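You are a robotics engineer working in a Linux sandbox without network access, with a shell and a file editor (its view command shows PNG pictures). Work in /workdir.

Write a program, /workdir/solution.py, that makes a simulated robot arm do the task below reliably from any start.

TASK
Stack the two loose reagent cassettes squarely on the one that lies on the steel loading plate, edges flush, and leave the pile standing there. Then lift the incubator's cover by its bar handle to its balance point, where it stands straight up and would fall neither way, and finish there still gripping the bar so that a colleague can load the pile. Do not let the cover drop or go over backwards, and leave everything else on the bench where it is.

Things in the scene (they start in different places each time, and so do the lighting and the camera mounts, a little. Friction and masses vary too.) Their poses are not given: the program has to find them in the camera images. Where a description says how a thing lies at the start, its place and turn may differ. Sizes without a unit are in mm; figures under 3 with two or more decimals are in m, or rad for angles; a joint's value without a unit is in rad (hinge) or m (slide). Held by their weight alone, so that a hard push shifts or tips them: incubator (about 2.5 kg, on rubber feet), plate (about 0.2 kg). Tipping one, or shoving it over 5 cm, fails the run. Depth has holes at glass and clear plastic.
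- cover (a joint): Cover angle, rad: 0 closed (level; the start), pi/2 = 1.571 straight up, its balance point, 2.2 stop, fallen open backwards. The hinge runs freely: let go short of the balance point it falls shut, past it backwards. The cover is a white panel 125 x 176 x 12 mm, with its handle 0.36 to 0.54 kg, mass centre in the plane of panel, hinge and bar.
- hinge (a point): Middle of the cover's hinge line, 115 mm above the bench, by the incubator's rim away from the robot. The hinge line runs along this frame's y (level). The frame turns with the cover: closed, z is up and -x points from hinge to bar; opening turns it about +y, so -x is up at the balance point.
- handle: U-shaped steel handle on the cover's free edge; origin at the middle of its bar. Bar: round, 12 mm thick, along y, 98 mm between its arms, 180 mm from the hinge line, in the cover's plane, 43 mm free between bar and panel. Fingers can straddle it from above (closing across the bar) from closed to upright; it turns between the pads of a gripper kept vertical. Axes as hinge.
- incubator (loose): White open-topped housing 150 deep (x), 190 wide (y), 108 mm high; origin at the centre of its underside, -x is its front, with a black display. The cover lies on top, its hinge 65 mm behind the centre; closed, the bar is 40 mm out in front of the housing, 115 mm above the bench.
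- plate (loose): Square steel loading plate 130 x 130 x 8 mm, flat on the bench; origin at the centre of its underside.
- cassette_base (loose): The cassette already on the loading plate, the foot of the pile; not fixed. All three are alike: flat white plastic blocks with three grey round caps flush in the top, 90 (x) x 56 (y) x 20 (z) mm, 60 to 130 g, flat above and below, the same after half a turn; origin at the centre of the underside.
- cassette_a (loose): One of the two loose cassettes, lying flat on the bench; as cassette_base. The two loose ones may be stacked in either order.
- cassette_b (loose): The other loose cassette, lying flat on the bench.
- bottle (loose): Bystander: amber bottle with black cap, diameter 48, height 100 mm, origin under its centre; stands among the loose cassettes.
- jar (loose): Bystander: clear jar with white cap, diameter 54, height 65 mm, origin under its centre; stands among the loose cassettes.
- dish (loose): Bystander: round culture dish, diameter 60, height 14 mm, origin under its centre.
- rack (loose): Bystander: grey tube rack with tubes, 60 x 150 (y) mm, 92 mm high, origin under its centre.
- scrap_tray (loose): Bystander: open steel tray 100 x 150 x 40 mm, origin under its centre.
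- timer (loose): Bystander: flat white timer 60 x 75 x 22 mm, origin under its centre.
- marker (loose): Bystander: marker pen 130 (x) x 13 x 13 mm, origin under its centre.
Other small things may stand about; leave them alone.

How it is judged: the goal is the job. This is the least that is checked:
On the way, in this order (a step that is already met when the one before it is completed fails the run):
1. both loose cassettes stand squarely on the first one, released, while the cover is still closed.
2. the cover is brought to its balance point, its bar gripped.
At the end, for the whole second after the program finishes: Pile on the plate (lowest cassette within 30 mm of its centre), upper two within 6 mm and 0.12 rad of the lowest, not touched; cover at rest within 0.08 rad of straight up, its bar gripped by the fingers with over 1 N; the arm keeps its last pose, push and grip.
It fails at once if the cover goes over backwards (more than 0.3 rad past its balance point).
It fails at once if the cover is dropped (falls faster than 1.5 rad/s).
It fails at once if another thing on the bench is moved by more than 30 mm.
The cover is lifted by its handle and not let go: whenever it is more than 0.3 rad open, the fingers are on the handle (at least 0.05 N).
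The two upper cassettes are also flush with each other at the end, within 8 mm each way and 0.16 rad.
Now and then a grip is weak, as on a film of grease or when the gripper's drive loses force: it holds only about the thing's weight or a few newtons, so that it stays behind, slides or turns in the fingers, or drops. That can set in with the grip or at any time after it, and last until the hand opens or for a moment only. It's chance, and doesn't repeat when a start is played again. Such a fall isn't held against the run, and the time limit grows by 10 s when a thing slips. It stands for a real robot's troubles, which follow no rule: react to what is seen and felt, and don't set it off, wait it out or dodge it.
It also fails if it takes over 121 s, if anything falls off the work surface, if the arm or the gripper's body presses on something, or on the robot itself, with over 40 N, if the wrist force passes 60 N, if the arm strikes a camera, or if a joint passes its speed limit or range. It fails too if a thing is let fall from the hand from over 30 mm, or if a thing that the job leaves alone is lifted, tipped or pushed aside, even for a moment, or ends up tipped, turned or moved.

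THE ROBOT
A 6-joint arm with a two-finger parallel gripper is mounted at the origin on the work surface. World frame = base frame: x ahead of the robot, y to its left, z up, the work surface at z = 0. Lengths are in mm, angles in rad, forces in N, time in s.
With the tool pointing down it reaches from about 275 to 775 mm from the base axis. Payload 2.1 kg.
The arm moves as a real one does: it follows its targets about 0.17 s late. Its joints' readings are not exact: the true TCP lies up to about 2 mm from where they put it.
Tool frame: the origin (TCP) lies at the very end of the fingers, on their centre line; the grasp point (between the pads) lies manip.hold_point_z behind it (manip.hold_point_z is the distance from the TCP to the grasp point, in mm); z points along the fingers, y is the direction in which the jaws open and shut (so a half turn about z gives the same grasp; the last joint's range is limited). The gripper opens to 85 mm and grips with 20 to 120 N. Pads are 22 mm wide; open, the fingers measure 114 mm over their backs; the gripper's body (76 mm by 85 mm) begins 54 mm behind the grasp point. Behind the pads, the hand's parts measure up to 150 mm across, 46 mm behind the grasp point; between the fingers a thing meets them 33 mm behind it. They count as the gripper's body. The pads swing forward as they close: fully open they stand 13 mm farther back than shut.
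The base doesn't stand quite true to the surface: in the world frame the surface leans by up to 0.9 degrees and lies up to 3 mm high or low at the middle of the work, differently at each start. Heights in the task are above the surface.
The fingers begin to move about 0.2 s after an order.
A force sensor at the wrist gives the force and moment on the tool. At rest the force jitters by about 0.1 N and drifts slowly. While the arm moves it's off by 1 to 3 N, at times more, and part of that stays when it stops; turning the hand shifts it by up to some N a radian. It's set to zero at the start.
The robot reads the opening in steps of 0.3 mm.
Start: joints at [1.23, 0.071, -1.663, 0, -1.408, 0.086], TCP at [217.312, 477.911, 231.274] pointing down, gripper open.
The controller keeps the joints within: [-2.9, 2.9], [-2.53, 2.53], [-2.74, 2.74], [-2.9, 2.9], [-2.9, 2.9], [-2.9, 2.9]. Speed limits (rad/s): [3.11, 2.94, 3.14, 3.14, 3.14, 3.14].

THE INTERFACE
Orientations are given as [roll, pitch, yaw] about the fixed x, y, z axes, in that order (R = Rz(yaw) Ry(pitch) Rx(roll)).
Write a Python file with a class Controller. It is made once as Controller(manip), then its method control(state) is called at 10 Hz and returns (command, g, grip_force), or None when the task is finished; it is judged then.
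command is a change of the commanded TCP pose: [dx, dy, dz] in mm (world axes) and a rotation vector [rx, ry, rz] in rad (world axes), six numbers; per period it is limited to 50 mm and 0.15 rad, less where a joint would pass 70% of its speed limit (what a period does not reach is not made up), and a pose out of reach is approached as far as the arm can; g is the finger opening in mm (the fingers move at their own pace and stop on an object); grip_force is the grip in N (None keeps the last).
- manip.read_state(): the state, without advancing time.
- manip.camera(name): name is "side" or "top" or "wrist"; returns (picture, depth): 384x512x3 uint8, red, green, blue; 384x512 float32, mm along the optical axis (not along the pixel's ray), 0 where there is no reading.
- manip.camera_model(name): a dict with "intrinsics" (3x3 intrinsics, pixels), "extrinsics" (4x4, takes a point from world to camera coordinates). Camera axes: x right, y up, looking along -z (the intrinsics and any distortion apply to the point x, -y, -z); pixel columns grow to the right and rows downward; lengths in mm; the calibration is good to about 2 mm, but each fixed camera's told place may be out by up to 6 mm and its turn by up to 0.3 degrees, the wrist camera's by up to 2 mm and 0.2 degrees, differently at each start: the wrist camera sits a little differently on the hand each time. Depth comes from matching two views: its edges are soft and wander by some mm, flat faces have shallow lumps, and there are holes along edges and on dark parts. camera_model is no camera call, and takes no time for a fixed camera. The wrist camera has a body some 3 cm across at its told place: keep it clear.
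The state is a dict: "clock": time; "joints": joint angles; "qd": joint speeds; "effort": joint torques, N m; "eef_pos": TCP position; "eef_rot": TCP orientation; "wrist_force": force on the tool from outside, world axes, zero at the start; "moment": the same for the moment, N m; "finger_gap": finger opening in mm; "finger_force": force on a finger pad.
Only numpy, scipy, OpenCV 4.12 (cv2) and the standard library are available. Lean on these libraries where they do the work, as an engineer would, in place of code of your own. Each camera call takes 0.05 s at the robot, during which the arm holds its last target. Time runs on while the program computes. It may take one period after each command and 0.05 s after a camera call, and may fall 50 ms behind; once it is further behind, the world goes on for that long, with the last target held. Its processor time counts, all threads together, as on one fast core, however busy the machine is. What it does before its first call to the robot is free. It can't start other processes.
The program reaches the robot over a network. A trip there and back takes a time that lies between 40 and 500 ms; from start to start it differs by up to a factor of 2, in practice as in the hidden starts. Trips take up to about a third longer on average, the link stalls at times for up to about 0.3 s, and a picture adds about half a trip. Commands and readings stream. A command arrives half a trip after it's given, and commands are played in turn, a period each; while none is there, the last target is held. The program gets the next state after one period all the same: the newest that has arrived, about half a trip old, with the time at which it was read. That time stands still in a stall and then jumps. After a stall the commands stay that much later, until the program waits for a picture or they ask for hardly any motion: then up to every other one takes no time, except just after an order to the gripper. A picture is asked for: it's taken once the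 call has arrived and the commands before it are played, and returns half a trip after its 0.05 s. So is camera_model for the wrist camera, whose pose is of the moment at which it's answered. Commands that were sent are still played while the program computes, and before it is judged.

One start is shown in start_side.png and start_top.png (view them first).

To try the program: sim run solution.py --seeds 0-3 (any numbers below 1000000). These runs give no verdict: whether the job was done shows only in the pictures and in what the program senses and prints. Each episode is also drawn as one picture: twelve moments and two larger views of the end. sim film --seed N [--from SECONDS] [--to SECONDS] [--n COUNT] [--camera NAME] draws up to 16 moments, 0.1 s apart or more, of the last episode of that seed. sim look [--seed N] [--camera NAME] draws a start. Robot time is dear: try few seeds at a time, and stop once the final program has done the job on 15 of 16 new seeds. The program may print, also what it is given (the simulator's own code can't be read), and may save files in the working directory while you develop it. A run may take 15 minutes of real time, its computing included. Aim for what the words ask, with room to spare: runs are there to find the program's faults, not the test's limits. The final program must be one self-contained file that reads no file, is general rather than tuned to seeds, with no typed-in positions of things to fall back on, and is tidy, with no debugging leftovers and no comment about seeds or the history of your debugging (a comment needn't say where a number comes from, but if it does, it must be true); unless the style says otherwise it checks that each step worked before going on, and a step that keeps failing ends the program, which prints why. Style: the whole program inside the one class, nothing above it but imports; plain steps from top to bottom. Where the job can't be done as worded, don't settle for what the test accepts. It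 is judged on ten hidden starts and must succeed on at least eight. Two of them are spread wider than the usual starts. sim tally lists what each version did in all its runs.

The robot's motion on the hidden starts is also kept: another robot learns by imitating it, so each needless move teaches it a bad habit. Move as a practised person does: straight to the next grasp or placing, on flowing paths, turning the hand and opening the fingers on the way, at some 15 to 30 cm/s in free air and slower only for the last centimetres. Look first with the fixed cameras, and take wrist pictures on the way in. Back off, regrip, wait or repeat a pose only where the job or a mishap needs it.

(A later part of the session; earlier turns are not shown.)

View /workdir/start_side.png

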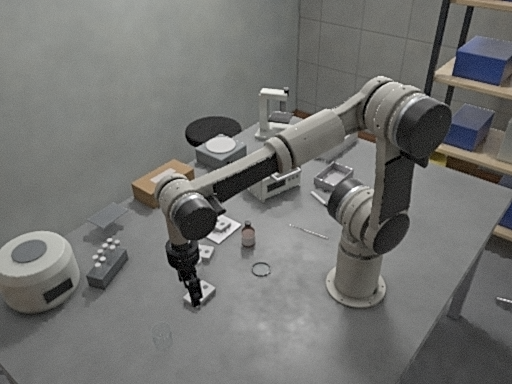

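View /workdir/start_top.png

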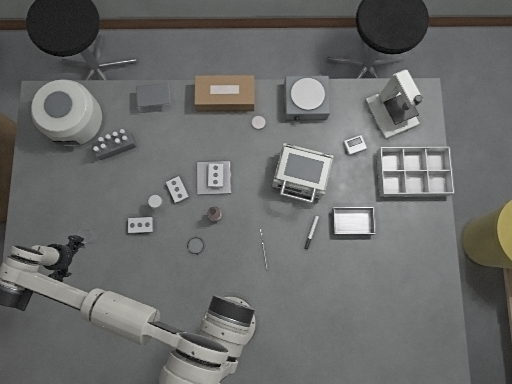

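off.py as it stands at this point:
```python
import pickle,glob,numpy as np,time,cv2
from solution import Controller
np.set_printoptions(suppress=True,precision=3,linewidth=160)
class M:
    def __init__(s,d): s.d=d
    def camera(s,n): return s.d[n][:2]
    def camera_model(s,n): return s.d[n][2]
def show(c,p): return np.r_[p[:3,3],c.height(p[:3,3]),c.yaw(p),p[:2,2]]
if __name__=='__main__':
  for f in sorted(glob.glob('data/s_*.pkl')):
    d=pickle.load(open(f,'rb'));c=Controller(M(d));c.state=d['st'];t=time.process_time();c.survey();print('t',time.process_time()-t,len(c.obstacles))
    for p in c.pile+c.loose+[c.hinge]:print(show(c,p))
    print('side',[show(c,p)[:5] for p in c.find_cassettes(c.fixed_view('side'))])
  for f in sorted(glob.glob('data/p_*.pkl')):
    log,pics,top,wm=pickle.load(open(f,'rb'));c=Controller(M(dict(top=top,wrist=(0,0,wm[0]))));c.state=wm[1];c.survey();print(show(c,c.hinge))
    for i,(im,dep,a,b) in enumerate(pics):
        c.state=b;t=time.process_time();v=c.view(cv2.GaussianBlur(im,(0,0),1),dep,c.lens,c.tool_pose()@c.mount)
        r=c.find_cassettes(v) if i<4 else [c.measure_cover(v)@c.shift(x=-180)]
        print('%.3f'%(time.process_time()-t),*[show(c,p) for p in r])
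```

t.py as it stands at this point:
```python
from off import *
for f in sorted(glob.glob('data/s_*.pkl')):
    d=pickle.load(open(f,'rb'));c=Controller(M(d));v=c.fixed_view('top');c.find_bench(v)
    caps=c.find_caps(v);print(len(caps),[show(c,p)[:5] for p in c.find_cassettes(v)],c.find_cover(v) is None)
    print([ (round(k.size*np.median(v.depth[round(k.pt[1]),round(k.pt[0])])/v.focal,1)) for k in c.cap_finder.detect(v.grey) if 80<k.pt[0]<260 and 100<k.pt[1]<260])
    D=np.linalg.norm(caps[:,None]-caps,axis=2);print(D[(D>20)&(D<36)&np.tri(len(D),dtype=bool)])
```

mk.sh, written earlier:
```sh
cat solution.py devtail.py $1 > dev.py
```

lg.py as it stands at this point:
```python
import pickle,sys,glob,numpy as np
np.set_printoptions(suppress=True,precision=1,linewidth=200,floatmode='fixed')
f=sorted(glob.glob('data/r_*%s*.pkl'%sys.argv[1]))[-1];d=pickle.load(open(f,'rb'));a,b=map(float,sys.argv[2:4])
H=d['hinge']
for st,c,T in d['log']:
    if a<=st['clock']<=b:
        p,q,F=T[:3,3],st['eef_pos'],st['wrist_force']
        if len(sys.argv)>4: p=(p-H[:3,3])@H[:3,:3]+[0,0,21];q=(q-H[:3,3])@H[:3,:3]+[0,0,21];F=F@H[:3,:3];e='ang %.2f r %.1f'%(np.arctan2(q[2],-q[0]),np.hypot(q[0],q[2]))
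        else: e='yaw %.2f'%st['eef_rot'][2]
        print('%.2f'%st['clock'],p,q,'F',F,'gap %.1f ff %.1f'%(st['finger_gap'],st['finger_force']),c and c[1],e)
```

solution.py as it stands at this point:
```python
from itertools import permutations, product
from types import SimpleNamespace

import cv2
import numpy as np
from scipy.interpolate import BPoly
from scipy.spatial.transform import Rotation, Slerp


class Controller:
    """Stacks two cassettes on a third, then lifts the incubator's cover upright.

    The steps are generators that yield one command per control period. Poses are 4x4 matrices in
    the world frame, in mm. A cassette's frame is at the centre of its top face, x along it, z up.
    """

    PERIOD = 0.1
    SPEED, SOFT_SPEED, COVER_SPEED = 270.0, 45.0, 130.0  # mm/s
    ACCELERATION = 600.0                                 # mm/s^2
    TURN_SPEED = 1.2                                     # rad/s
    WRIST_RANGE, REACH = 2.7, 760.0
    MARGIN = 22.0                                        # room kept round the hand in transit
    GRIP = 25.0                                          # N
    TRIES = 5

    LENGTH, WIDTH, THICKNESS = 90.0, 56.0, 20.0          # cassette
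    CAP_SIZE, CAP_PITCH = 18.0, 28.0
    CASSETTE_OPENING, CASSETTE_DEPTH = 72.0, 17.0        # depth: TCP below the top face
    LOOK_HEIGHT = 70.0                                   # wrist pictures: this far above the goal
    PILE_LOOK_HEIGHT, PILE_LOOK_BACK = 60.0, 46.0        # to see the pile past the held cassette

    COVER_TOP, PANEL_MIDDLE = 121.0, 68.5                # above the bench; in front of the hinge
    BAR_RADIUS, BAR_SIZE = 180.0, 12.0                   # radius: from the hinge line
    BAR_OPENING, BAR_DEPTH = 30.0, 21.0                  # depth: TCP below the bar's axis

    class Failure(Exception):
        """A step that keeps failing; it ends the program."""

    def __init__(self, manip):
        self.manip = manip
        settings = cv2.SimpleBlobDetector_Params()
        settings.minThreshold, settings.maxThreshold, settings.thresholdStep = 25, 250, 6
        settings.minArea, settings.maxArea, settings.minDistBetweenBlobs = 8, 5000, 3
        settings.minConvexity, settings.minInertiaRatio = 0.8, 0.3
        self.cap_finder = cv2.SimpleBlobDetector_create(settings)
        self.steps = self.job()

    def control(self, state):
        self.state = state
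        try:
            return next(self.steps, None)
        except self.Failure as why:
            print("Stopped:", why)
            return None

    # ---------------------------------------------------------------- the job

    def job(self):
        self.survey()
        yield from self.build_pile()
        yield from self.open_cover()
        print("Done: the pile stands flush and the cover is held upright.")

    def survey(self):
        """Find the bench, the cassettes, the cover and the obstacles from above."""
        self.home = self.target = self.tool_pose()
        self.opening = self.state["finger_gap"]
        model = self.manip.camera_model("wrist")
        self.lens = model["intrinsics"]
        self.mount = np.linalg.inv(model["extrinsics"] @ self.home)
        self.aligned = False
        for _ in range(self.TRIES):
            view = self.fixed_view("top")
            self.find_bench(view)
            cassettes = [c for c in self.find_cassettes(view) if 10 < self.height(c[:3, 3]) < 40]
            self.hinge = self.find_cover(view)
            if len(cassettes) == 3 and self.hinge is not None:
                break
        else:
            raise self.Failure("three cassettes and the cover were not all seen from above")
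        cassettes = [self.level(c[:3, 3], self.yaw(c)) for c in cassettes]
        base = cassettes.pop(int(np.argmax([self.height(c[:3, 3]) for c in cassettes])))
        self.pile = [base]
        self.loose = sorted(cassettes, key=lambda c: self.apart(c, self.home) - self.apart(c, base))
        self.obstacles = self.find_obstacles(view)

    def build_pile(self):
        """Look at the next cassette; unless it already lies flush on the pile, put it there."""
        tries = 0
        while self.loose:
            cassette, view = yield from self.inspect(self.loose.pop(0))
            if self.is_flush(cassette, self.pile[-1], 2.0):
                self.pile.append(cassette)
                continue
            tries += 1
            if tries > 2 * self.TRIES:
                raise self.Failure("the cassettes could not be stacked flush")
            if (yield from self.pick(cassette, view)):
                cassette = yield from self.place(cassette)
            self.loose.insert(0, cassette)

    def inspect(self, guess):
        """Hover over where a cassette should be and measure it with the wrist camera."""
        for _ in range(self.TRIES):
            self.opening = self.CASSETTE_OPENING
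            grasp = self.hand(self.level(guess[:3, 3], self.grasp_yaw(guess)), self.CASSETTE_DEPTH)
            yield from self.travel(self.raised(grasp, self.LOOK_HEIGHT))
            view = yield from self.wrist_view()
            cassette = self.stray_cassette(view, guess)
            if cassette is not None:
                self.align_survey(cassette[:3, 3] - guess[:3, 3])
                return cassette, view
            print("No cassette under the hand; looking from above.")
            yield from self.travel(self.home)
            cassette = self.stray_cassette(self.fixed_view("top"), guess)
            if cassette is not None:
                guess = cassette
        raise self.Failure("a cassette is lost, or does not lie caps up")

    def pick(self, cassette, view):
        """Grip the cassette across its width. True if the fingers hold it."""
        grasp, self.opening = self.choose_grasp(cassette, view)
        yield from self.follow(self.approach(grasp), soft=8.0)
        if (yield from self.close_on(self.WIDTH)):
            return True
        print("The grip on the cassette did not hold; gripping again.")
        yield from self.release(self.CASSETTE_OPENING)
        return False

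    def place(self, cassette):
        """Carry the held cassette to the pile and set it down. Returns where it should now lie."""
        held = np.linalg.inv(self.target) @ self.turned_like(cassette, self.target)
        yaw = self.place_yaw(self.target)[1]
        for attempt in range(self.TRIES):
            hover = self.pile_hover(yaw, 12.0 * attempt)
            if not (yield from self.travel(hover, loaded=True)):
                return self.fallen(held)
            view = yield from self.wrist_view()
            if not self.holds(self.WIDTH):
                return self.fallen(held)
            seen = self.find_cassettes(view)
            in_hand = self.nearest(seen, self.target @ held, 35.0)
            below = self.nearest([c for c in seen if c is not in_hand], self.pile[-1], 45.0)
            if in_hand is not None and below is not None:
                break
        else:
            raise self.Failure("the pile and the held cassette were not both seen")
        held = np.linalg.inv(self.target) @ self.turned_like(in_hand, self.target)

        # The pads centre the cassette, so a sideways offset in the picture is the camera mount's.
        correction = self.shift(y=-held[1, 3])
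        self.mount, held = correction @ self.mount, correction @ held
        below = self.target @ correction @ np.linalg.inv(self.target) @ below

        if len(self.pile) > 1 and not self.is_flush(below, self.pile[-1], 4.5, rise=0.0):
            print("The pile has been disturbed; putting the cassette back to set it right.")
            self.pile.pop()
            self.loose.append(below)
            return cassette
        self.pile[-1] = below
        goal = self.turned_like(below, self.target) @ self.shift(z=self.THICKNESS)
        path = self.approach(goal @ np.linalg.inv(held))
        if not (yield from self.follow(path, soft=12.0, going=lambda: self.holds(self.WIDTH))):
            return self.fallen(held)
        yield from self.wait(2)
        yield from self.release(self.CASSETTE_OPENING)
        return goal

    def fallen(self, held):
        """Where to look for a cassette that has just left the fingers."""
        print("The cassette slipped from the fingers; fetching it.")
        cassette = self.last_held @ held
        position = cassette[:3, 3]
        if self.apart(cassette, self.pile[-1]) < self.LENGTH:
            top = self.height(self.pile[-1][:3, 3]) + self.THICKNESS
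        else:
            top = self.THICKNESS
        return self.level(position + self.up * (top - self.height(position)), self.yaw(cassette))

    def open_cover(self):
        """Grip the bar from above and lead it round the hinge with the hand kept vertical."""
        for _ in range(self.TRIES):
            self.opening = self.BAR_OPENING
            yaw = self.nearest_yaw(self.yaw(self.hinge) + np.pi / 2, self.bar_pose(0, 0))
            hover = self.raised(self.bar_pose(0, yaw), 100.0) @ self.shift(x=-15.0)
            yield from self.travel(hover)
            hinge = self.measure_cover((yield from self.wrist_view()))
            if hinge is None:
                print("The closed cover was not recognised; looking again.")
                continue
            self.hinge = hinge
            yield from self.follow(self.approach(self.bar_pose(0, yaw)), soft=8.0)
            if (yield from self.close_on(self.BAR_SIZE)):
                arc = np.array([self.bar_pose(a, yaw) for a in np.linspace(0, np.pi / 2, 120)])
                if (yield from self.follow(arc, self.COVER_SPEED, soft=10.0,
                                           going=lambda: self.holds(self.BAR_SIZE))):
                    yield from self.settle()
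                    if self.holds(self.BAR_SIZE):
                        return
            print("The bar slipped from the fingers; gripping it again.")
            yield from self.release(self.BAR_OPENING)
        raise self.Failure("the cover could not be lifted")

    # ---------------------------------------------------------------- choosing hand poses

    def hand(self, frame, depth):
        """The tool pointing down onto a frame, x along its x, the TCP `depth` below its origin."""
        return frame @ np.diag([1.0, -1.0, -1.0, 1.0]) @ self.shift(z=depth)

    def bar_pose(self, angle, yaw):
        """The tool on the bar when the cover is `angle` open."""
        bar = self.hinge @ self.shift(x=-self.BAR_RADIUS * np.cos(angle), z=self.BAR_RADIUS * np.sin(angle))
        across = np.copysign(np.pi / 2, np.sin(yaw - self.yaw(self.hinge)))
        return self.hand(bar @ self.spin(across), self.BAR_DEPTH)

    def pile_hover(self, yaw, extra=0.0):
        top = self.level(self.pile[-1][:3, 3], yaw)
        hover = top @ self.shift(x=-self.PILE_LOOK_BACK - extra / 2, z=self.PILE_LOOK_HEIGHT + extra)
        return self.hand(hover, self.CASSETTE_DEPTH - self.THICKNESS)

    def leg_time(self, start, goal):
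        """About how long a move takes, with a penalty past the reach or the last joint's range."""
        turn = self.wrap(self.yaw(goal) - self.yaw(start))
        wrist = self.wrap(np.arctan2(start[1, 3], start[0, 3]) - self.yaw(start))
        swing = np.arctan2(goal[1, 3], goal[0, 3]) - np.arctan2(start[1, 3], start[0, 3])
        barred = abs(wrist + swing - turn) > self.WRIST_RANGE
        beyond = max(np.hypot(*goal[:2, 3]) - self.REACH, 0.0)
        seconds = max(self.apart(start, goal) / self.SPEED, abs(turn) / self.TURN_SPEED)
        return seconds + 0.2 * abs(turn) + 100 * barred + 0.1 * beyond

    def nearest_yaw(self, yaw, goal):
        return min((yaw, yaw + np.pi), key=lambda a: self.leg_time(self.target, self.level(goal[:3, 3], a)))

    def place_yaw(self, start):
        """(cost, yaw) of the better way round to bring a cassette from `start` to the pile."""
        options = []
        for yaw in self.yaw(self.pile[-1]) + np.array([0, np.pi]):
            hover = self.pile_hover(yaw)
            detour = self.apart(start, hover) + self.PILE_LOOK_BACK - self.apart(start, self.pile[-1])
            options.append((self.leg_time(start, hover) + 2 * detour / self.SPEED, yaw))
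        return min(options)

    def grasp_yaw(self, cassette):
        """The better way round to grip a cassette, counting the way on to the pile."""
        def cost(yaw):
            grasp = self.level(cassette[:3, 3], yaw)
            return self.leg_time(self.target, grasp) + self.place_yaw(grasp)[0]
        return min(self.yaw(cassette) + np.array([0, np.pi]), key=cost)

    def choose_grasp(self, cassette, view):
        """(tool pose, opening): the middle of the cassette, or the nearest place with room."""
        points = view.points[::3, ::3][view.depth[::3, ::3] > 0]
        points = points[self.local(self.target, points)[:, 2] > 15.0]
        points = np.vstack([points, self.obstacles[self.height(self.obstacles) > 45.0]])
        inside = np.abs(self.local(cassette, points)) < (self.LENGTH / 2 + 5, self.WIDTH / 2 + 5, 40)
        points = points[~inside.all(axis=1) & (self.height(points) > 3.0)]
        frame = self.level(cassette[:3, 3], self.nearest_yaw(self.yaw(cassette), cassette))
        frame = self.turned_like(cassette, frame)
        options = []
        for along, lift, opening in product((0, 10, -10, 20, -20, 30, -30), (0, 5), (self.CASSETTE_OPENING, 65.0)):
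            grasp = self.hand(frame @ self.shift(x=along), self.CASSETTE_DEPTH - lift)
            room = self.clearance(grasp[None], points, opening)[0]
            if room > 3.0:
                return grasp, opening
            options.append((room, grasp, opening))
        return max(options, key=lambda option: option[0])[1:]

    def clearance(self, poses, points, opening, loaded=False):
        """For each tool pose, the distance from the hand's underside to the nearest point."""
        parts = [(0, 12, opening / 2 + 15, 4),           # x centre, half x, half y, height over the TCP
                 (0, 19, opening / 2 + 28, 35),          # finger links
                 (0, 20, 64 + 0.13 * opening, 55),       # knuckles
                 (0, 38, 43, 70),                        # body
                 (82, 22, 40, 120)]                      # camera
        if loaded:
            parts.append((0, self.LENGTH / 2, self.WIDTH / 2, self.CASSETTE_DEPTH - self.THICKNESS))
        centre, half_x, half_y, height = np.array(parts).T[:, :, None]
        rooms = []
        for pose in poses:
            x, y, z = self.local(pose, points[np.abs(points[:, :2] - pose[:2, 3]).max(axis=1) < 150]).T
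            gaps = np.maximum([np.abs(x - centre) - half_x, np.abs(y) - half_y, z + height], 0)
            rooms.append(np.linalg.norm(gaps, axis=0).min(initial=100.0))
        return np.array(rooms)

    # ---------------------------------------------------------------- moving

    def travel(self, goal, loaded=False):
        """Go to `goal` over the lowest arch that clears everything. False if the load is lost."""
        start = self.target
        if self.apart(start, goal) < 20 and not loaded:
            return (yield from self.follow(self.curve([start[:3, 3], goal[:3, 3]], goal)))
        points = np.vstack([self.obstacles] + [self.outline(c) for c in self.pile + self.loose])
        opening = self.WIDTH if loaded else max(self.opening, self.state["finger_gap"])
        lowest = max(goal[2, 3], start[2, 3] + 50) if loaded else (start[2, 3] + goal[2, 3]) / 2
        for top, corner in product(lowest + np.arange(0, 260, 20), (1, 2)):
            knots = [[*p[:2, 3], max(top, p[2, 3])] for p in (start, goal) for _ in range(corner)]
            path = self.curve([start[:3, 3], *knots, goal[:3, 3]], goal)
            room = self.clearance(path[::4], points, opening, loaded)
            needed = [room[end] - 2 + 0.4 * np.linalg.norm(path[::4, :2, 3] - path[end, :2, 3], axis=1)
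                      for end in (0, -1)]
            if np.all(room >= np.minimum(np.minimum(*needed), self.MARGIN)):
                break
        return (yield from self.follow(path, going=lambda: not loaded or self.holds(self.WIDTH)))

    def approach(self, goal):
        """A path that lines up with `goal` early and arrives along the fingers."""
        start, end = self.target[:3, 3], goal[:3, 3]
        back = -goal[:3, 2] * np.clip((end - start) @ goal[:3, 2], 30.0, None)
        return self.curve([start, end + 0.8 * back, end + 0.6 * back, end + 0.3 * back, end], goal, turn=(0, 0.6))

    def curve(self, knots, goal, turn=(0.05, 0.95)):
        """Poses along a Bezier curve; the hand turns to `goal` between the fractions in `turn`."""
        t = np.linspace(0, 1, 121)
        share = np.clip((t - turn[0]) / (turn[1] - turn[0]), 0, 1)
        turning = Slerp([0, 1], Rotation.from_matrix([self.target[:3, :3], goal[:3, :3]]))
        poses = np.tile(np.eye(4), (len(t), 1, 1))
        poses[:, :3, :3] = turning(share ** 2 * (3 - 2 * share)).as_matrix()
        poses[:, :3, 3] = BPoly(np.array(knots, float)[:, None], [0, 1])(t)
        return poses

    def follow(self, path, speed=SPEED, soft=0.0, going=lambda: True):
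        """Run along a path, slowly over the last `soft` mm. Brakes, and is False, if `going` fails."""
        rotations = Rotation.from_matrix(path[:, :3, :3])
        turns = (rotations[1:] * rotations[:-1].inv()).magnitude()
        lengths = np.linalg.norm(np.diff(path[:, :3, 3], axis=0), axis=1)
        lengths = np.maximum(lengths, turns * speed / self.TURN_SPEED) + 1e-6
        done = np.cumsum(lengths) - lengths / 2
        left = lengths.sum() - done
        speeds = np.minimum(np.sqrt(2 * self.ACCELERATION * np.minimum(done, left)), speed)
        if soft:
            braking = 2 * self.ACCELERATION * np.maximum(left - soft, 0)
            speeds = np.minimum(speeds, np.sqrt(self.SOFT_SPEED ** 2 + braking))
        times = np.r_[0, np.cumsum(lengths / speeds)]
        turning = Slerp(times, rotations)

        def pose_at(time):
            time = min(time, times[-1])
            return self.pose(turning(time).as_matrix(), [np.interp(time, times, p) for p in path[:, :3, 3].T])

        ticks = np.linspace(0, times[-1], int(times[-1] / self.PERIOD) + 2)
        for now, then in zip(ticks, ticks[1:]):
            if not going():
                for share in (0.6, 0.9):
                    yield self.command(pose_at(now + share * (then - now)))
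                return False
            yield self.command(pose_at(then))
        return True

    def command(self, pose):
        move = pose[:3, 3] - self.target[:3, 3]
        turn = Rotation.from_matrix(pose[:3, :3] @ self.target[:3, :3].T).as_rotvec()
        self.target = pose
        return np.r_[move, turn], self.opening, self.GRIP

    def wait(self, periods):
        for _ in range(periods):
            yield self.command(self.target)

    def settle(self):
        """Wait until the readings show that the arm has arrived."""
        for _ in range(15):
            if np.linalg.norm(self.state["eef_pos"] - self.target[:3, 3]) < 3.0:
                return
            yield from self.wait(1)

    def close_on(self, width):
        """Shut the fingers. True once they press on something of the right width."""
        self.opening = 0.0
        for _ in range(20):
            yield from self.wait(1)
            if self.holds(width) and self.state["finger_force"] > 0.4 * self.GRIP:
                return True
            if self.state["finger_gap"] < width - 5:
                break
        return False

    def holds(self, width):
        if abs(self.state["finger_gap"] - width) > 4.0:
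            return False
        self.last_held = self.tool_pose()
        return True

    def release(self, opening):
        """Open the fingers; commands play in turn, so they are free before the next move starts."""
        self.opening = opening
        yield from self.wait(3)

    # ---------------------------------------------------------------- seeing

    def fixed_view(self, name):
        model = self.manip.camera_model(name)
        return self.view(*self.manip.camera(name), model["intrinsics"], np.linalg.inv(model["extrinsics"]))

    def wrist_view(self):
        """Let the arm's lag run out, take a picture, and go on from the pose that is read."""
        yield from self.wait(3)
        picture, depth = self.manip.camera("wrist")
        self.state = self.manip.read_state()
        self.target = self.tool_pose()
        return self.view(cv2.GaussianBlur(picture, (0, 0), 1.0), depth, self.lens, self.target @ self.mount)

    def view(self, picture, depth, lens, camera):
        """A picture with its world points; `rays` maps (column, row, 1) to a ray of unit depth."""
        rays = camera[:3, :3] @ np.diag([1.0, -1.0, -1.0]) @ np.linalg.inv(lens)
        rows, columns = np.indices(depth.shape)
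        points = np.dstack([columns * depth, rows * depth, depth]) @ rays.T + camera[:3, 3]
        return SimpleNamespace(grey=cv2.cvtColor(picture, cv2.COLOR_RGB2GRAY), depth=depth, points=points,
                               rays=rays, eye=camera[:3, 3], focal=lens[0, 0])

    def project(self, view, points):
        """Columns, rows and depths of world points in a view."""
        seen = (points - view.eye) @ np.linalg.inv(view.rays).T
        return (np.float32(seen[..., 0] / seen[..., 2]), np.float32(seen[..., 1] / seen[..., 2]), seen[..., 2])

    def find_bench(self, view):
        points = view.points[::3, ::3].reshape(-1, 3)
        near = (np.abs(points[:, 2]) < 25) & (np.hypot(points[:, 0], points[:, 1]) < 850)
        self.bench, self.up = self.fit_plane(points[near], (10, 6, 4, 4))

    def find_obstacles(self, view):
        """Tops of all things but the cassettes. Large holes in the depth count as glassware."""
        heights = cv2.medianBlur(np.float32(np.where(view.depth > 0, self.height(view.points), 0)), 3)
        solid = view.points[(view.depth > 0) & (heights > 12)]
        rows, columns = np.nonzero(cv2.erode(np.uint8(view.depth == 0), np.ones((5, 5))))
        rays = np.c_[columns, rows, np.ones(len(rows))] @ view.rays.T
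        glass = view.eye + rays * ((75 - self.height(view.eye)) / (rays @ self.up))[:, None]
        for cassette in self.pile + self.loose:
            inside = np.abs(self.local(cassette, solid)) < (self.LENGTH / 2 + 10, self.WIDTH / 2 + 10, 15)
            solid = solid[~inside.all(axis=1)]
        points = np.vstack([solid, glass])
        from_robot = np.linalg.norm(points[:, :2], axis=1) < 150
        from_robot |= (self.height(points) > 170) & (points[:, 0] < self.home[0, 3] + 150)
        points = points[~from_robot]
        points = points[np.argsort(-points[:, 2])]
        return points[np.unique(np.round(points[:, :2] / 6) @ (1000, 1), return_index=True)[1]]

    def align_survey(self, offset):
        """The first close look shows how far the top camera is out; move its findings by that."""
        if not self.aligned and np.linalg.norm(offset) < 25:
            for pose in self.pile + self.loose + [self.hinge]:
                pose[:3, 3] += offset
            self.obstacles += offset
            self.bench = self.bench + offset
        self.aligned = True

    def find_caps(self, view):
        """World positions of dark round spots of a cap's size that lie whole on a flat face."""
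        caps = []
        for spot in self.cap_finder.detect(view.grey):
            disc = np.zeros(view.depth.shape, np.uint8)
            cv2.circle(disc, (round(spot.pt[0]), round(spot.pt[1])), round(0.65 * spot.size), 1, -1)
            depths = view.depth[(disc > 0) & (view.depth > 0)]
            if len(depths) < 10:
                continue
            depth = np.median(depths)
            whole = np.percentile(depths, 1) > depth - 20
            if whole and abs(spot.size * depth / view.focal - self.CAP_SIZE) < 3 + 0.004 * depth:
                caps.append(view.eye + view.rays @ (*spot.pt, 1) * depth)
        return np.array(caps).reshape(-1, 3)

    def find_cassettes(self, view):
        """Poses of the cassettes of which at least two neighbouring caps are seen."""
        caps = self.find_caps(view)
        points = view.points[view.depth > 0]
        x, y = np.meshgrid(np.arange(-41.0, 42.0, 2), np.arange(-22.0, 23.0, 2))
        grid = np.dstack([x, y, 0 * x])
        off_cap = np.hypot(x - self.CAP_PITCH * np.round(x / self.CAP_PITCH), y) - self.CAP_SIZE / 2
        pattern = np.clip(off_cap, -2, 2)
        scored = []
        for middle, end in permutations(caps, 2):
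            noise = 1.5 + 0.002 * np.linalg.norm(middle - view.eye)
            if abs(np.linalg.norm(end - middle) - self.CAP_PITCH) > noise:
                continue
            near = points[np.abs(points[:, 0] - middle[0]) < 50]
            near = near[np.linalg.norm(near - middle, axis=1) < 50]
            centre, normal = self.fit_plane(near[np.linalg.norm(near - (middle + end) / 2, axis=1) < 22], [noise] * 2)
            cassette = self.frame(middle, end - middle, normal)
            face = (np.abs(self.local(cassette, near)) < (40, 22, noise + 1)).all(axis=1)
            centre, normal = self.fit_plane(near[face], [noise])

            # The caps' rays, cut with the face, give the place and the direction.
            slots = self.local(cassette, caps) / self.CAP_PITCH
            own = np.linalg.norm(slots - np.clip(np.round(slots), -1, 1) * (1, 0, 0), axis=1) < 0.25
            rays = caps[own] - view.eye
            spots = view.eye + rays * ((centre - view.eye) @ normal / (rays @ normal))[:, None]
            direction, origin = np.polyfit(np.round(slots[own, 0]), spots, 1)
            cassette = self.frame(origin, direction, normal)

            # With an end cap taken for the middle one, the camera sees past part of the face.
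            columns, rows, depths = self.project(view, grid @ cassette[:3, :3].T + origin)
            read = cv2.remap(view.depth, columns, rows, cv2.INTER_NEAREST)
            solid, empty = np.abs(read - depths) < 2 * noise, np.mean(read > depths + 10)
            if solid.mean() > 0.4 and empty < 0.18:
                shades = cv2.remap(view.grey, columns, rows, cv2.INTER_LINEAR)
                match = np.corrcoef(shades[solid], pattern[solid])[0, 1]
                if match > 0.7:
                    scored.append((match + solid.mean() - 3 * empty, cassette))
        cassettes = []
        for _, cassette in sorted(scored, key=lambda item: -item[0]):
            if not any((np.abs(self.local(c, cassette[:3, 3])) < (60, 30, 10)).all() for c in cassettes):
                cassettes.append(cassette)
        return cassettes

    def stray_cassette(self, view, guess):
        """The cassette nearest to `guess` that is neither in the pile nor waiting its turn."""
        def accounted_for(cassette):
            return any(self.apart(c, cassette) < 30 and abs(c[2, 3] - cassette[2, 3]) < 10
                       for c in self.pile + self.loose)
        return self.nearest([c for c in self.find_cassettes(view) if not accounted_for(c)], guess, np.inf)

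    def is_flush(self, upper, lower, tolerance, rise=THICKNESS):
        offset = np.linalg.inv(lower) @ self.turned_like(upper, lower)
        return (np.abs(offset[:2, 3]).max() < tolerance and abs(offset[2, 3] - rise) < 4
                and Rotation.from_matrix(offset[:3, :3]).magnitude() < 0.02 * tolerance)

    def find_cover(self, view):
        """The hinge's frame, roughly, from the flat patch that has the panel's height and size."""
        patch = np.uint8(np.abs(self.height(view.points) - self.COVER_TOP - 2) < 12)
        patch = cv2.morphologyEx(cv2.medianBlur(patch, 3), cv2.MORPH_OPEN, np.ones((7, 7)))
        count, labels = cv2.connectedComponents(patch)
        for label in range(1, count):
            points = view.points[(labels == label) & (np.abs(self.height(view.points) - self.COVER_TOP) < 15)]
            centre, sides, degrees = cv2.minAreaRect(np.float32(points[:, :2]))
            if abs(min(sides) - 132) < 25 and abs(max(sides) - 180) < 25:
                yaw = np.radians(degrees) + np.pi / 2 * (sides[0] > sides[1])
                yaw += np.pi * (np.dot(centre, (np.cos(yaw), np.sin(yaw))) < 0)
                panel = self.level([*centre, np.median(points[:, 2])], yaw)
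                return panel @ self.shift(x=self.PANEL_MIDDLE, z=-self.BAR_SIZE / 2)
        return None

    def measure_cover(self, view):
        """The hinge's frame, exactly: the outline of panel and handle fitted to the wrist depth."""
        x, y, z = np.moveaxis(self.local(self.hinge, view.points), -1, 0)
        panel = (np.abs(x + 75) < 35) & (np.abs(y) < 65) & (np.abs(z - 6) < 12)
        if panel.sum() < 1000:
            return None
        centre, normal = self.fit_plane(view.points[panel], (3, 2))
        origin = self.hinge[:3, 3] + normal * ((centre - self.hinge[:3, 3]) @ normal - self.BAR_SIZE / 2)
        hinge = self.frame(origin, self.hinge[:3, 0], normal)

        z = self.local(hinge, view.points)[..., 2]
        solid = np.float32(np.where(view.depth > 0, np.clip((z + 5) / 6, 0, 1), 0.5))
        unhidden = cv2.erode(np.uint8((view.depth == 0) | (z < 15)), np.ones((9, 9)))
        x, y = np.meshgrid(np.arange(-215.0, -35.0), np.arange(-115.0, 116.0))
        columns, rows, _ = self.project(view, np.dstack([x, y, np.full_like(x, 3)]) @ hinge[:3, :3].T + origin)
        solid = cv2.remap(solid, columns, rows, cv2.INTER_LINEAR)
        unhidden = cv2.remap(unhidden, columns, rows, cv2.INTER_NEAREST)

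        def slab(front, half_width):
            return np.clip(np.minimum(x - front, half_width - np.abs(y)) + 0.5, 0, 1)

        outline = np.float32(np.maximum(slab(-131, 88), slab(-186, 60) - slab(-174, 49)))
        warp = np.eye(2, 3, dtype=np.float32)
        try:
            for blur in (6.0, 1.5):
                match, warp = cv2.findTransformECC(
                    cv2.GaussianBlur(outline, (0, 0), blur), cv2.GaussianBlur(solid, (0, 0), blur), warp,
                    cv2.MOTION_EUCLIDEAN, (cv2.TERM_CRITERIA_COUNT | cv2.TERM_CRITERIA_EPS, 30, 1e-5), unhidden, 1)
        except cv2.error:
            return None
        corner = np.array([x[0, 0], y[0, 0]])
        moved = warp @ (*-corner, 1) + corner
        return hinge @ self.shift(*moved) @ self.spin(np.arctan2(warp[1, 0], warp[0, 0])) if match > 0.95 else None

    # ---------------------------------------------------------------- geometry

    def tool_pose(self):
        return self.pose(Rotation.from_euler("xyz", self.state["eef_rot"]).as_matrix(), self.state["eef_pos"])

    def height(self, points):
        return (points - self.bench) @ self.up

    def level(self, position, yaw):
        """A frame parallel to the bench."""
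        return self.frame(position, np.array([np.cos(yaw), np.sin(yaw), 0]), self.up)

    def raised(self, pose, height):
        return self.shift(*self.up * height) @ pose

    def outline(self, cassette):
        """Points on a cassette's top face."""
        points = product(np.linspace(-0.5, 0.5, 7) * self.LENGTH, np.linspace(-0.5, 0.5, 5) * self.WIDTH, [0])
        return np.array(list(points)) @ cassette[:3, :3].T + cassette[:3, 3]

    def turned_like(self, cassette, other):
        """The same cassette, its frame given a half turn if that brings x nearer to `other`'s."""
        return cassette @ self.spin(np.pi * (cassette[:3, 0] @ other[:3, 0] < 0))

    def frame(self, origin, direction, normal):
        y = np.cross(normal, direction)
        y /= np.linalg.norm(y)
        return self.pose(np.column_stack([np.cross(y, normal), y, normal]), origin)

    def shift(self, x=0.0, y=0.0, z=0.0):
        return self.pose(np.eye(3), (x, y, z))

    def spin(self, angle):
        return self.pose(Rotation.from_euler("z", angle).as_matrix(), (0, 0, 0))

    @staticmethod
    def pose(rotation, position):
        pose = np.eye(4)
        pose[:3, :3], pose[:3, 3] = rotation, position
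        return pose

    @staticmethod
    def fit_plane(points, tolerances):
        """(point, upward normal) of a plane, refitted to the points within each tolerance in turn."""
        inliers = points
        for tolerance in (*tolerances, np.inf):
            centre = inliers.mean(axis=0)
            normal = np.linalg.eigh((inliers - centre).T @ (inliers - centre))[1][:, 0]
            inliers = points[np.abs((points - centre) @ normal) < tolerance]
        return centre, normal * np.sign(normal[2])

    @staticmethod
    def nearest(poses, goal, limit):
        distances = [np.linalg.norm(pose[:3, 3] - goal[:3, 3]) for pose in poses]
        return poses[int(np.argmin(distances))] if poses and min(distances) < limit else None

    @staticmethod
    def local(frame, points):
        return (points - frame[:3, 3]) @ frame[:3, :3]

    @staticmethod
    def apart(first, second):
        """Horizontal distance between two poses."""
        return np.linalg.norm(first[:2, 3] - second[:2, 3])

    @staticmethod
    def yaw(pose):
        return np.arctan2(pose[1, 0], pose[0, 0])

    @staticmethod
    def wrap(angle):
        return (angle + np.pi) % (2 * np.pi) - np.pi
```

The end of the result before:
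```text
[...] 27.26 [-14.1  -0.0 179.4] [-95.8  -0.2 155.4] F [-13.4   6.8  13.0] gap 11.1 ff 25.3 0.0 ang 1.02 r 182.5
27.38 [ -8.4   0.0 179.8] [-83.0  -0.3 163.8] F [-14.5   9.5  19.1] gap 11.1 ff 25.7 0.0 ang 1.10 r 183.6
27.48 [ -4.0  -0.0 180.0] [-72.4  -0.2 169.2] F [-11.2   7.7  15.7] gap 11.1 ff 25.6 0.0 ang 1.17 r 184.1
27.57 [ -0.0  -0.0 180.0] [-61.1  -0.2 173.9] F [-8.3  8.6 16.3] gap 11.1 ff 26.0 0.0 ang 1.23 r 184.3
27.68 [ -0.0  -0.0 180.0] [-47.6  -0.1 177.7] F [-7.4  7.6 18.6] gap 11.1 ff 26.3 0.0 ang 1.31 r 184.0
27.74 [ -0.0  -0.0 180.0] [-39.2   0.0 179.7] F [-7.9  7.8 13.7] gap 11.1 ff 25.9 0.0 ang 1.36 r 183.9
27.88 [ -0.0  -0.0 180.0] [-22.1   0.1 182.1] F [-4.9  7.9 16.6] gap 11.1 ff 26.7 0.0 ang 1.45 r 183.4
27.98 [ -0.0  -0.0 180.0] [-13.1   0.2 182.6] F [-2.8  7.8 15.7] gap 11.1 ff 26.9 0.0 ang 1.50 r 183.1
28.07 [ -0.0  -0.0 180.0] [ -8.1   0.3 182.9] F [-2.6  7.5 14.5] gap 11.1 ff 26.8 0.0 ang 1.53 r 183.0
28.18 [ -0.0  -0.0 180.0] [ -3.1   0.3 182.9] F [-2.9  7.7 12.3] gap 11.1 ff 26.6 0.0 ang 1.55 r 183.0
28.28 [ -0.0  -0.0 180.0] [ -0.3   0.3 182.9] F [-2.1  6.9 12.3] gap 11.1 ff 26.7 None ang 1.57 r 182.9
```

```bash
cd /workdir; cat > rp.py <<'E'
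from off import *
import sys
def load(key,cls=Controller):
    f=sorted(glob.glob('data/r_*%s*.pkl'%key))[-1];d=pickle.load(open(f,'rb'))
    c=cls(M(dict(top=(*d['pics'][0][1:3],d['models']['top']),wrist=(0,0,d['models']['wrist']))));c.state=d['log'][0][0];c.survey();return d,c
def wv(c,p):
    c.state=p[3];c.target=c.tool_pose();return c.view(cv2.GaussianBlur(p[1],(0,0),1),p[2],c.lens,c.target@c.mount)
def sheet(d,name='a.png'):
    ims=[p[1][...,::-1].copy() for p in d['pics']]
    for im,p in zip(ims,d['pics']): cv2.putText(im,'%s %.1f'%(p[0],p[3]['clock']),(5,15),0,.5,(0,255,255))
    while len(ims)%4: ims.append(0*ims[0])
    cv2.imwrite(name,np.vstack([np.hstack(ims[i:i+4]) for i in range(0,len(ims),4)]))
if __name__=='__main__': sheet(load(sys.argv[1])[0])
E
cat > t.py <<'E'
from rp import *
d,c=load('669');sheet(d)
for i in (1,4):
    v=wv(c,d['pics'][i]);cas=c.nearest(c.find_cassettes(v),c.target,200)
    pts=v.points[::3,::3][v.depth[::3,::3]>0];pts=pts[c.local(c.target,pts)[:,2]>15];L=c.local(cas,pts)
    k=(abs(L[:,1])>33)&(abs(L[:,1])<70)&(abs(L[:,0])<25)&(L[:,2]>-16);print(L[k],c.local(c.target,pts[k]))
E
python3 t.py
```

View /workdir/a.png

```text
[[ 24.404 -49.308  18.645]
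 [ 16.68   54.065  37.036]] [[-16.076 -43.74   35.851]
 [-10.657  59.656  16.784]]
[[-16.235 -57.075  13.187]
 [ -3.815 -55.275  36.026]
 [-13.344 -64.77   18.644]
 [-24.463 -58.863   5.416]
 [-23.058  56.214   9.466]
 [-15.502 -51.489  24.405]
 [-24.498  57.902  10.361]
 [ -9.484  56.369  38.936]] [[-19.241  55.807  41.434]
 [ -6.685  53.925  18.675]
 [-16.251  63.483  36.002]
 [-27.505  57.655  49.152]
 [-27.008 -57.426  45.009]
 [-18.479  50.224  30.216]
 [-28.456 -59.101  44.103]
 [-13.242 -57.667  15.628]]
```

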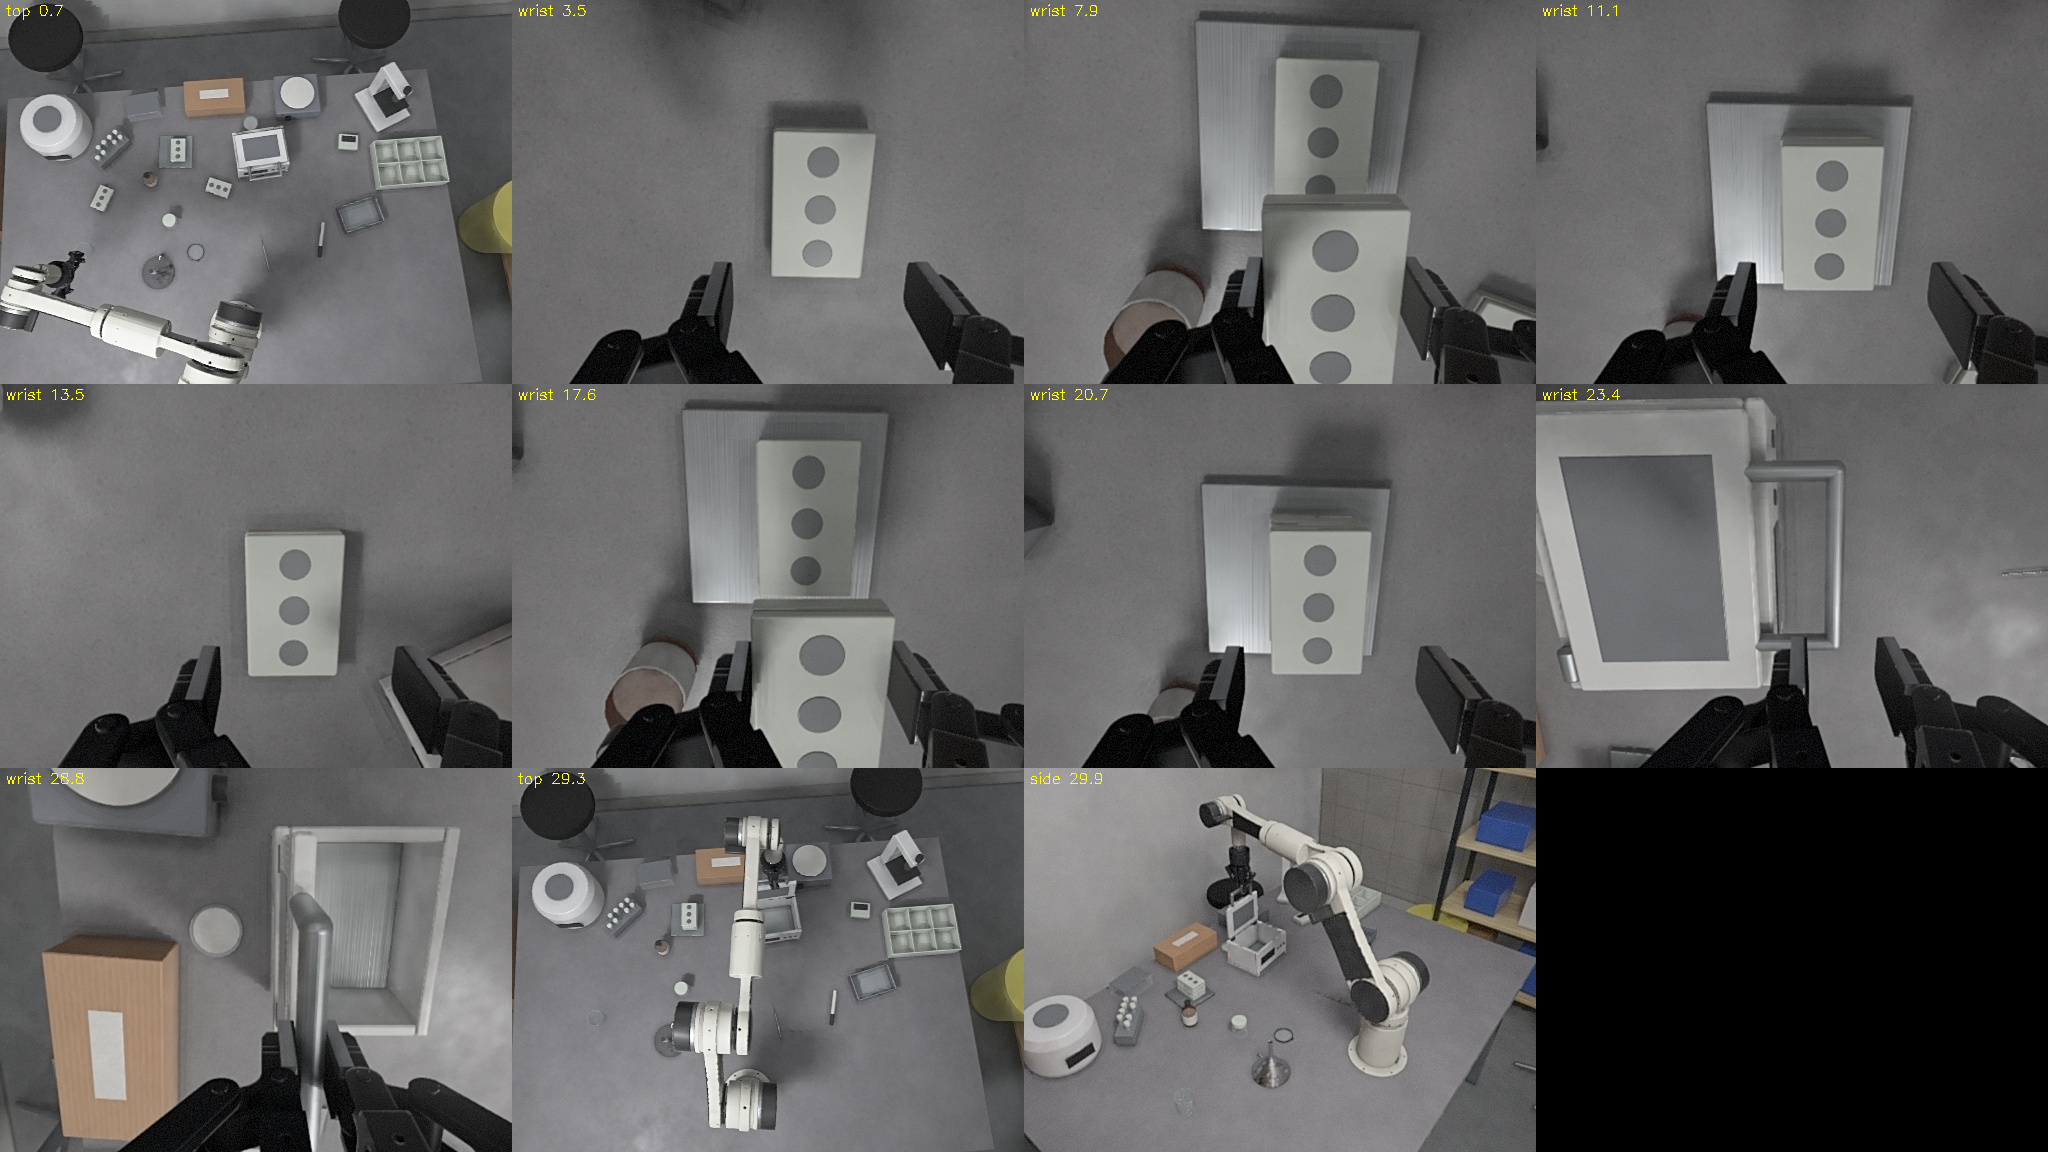

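```bash
cd /workdir; python3 - <<'E'
s=open('solution.py').read()
def rep(a,b):
    global s
    assert s.count(a)==1,a
    s=s.replace(a,b)
def between(a,b,new):
    global s
    i=s.index(a);j=s.index(b,i);s=s[:i]+new+s[j:]
rep("= 60.0, 46.0 ","= 55.0, 55.0 ")
rep("= 30.0, 21.0 ","= 30.0, 24.0 ")
rep("270.0, 45.0, 130.0","270.0, 45.0, 120.0")
rep("""        points = view.points[::3, ::3][view.depth[::3, ::3] > 0]
        points = points[self.local(self.target, points)[:, 2] > 15.0]
        points = np.vstack([points, self.obstacles[self.height(self.obstacles) > 45.0]])
""","""        own_hand = cv2.dilate(np.uint8(self.local(self.target, view.points)[..., 2] < 15), np.ones((3, 3)))
        own_hand |= cv2.dilate(np.uint8((view.depth > 0) & (view.depth < 165)), np.ones((21, 21)))
        points = view.points[::3, ::3][own_hand[::3, ::3] == 0]
        points = np.vstack([points, self.obstacles[self.height(self.obstacles) > 45.0]])
""")
between("    def open_cover(self):","    # ---------------------------------------------------------------- choosing",'''    def open_cover(self):
        """Grip the bar from above and lead it round the hinge with the hand kept vertical."""
        for _ in range(self.TRIES):
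            self.opening = self.BAR_OPENING
            yaw = self.nearest_yaw(self.yaw(self.hinge) + np.pi / 2, self.bar_pose(0, 0))
            yield from self.travel(self.raised(self.bar_pose(0, yaw), 100.0) @ self.shift(x=-15.0))
            hinge = self.measure_cover((yield from self.wrist_view()))
            if hinge is None:
                print("The closed cover was not recognised; looking again.")
                continue
            self.hinge = hinge
            yield from self.follow(self.approach(self.bar_pose(0, yaw)), soft=8.0)
            self.force_zero = self.state["wrist_force"]
            if (yield from self.close_on(self.BAR_SIZE)) and (yield from self.lift_cover(yaw)):
                return
            print("The grip on the bar did not hold; gripping it again.")
            yield from self.release(self.BAR_OPENING)
        raise self.Failure("the cover could not be lifted")

    def lift_cover(self, yaw):
        """True once the cover stands upright in a firm grip; otherwise it is left shut."""
        self.angle = self.sag = 0.0
        yield from self.swing(np.pi / 2, yaw, lambda: self.grips(self.BAR_SIZE) and self.sag < self.SAG_LIMIT)
        if self.angle == np.pi / 2:
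            yield from self.settle()
            if self.grips(self.BAR_SIZE):
                return True

        # Set the cover down, and feel for its seat before letting go.
        yield from self.swing(0.0, yaw, lambda: self.holds(self.BAR_SIZE))
        while self.holds(self.BAR_SIZE) and self.sag > -2.0 and self.bar_force()[2] < 5.0:
            self.sag -= 0.6
            yield self.command(self.raised(self.bar_pose(0, yaw), self.sag))
        yield from self.settle()
        return False

    def swing(self, goal, yaw, going):
        """Turn the cover to `goal` while `going` holds. The push along the cover shows how far the
        bar has slid towards the fingertips (the sag); the hand rides that much higher."""
        speed = 0.0
        while self.angle != goal:
            x, _, z = self.local(self.hinge, self.state["eef_pos"] + self.up * self.BAR_DEPTH)
            angle = np.arctan2(z, -x)
            push = self.bar_force() @ (-np.cos(angle), 0, np.sin(angle))
            excess = push - np.clip(push, -5.0, 5.0)
            if excess:
                planned = np.hypot(x, z - (self.BAR_SIZE / 2) * np.sin(angle) - self.sag)
                stretch = planned - self.BAR_RADIUS + excess / self.BAR_STIFFNESS
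                self.sag += np.clip(0.4 * stretch * np.sin(angle) / (np.sin(angle) ** 2 + 0.1), -1.5, 1.5)

            left = abs(goal - self.angle) * self.BAR_RADIUS
            wanted = min(self.COVER_SPEED * np.clip(1.3 - abs(excess) / 15, 0.25, 1), 12 + 3.5 * left)
            speed = min(wanted, speed + self.ACCELERATION / 2 * self.PERIOD) if going() else speed / 2
            step = speed * self.PERIOD
            self.angle = goal if step >= left else self.angle + np.copysign(step / self.BAR_RADIUS, goal - self.angle)
            yield self.command(self.raised(self.bar_pose(self.angle, yaw), self.sag))
            if speed < 10:
                return

    def bar_force(self):
        """The bar's force on the hand, in the hinge's axes."""
        return (self.state["wrist_force"] - self.force_zero) @ self.hinge[:3, :3]

''')
between("    def bar_pose(","    def leg_time",'''    def bar_pose(self, angle, yaw):
        """The tool on the bar when the cover is `angle` open. As the bar turns it rolls on the pad
        it leans on, towards the fingertips by about its own radius."""
        rise = (self.BAR_RADIUS + self.BAR_SIZE / 2) * np.sin(angle)
        bar = self.hinge @ self.shift(x=-self.BAR_RADIUS * np.cos(angle), z=rise)
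        across = np.copysign(np.pi / 2, np.sin(yaw - self.yaw(self.hinge)))
        return self.hand(bar @ self.spin(across), self.BAR_DEPTH)

    def pile_hover(self, yaw, back=0.0):
        """The tool above and behind the pile, where the camera sees it past a held cassette."""
        top = self.level(self.pile[-1][:3, 3], yaw)
        hover = top @ self.shift(x=-self.PILE_LOOK_BACK - back, z=self.PILE_LOOK_HEIGHT + self.THICKNESS)
        return self.hand(hover, self.CASSETTE_DEPTH)

''')
rep("""    BAR_OPENING, BAR_DEPTH = 30.0, 24.0                  # depth: TCP below the bar's axis
""","""    BAR_OPENING, BAR_DEPTH = 30.0, 24.0                  # depth: TCP below the bar's axis
    BAR_STIFFNESS = 12.0                                 # N/mm, of fingers and incubator together
    SAG_LIMIT = 11.0                                     # the bar may slide this far down the pads
""")
between("    def close_on(","    def release(",'''    def close_on(self, width):
        """Shut the fingers. True once they press firmly on something of the right width."""
        self.opening = 0.0
        stopped = 0
        for _ in range(30):
            yield from self.wait(1)
            if self.grips(width):
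                return True
            stopped += self.state["finger_gap"] < width + 4
            if stopped > 6:
                break
        return False

    def holds(self, width):
        """Whether the thing is still between the fingers."""
        if self.state["finger_gap"] < width - 4:
            return False
        self.last_held = self.tool_pose()
        return True

    def grips(self, width):
        """Whether the fingers press firmly on it."""
        return (self.holds(width) and self.state["finger_gap"] < width + 4
                and self.state["finger_force"] > 0.3 * self.GRIP)

''')
rep("""        if self.apart(start, goal) < 20 and not loaded:
            return (yield from self.follow(self.curve([start[:3, 3], goal[:3, 3]], goal)))
        points = np.vstack([self.obstacles] + [self.outline(c) for c in self.pile + self.loose])
        opening = self.WIDTH if loaded else max(self.opening, self.state["finger_gap"])
""","""        points = np.vstack([self.obstacles] + [self.outline(c) for c in self.pile + self.loose])
        opening = self.WIDTH if loaded else max(self.opening, self.state["finger_gap"])
        while self.clearance(goal[None], points, opening, loaded)[0] < self.MARGIN - 4:
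            goal = self.raised(goal, 5.0)
""")
rep("end + 0.8 * back, end + 0.6 * back","end + 0.95 * back, end + 0.7 * back")
rep("hover = self.pile_hover(yaw, 12.0 * attempt)","hover = self.pile_hover(yaw, held[0, 3] + 10.0 * attempt)")
rep("""            self.loose.append(below)
            return cassette
""","""            self.loose.insert(0, below)
            goal = self.turned_like(cassette, self.target)
            if not (yield from self.travel(self.raised(goal @ np.linalg.inv(held), 40.0), loaded=True)):
                return self.fallen(held)
""")
rep("""        self.pile[-1] = below
        goal = self.turned_like(below, self.target) @ self.shift(z=self.THICKNESS)
""","""        else:
            self.pile[-1] = below
            goal = self.turned_like(below, self.target) @ self.shift(z=self.THICKNESS + 0.3)
""")
open('solution.py','w').write(s)
E
sh mk.sh; sim run dev.py --seeds 0,2,3,5
```

```text
seed 0: ran (18.4 s, 0.38 s of it while the program computed)
  peaks (forces smoothed over 0.04 s; joint_speed as a share of its limit): {'wrist_N': 13.36, 'joint_speed': 0.3}
  printed:
    8.1 held None
    9.8 held None
    11.4 held None
    13.1 held None
    14.9 held None
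    Stopped: the pile and the held cassette were not both seen
    /workdir/data/r_1799219973_598_217.pkl end t=14.2 [ 0.46 -1.83 -0.8 ] 55.275000000000006 26.71349287033081
seed 2: ran (16.05 s, 0.42 s of it while the program computed)
  peaks (forces smoothed over 0.04 s; joint_speed as a share of its limit): {'wrist_N': 13.82, 'joint_speed': 0.31}
  printed:
    7.2 held None
    8.7 held None
    10.2 held None
    11.7 held None
    13.3 held None
    Stopped: the pile and the held cassette were not both seen
    /workdir/data/r_1799219970_586_119.pkl end t=12.8 [-0.07 -0.42 -1.05] 55.275000000000006 26.67384535074234
seed 3: ran (32.09 s, 0.29 s of it while the program computed)
  peaks (forces smoothed over 0.04 s; joint_speed as a share of its limit): {'wrist_N': 13.56, 'joint_speed': 0.39}
  printed:
    7.9 held (array([  0.38,   0.01, -17.82]), array([1000.  ,   -1.63,   -0.6 ]))
    10.9 flush 20.0 True [-0.2  -0.27 20.93] mrad [1.87 0.19 2.33]
    17.6 held (array([  0.32,  -0.17, -16.63]), array([999.97,  -7.92,   0.82]))
    17.6 flush 0.0 True [-0.02  0.59 -0.63] mrad [ 1.71 -0.5   0.09]
    20.7 flush 20.0 True [ 0.13 -0.41 20.72] mrad [ 1.08 -0.21 -6.83]
    Done: the pile stands flush and the cover is held upright.
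    /workdir/data/r_1799219988_679_152.pkl end t=29.1 [ 0.45  5.13 -2.47] 11.055 24.72929835319519
seed 5: stopped at 1.70 s: the program stopped with an error, or used up its computing time (1.7 s)
  peaks (forces smoothed over 0.04 s; joint_speed as a share of its limit): {'wrist_N': 0.02, 'joint_speed': 0.0}
  printed:
    numpy/lib/_polynomial_impl.py:674: RuntimeWarning: invalid value encountered in divide
      lhs /= scale
    Traceback (most recent call last):
      File "/workdir/dev.py", line 719, in control
        pickle.dump(dict(log=s.log,pics=s.pics,models=s.models,hinge=s.hinge,pile=getattr(s,'pile',0),mount=s.mount),open(name,'wb'))
                                                                     ^^^^^^^
    AttributeError: 'Controller' object has no attribute 'hinge'
    Traceback (most recent call last):
      File "/workdir/dev.py", line 708, in control
        try: c=Base.control(s, st)
               ~~~~~~~~~~~~^^^^^^^
      File "/workdir/dev.py", line 53, in control
        return next(self.steps, None)
      File "/workdir/dev.py", line 61, in job
        self.survey()
        ~~~~~~~~~~~^^
      File "/workdir/dev.py", line 722, in survey
        Base.survey(s); s.base0=s.pile[0][:3,3].copy()
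        ~~~~~~~~~~~^^^
      File "/workdir/dev.py", line 77, in survey
        cassettes = [c for c in self.find_cassettes(view) if 10 < self.height(c[:3, 3]) < 40]
                                ~~~~~~~~~~~~~~~~~~~^^^^^^
      File "/workdir/dev.py", line 542, in find_cassettes
        direction, origin = np.polyfit(np.round(slots[own, 0]), spots, 1)
                            ~~~~~~~~~~^^^^^^^^^^^^^^^^^^^^^^^^^^^^^^^^^^^
    numpy.linalg.LinAlgError: SVD did not converge in Linear Least Squares
    
    /workdir/data/r_1799219953_none.pkl end t=0.0 [-0.29 -0.3   0.1 ] 85.425 0.0
     ** On entry to DLASCL parameter number  4 had an illegal value
seed 0 drawn, picture: /workdir/pics/film_13_0.png
seed 2 drawn, picture: /workdir/pics/film_13_2.png
seed 3 drawn, picture: /workdir/pics/film_13_3.png
4 run
```

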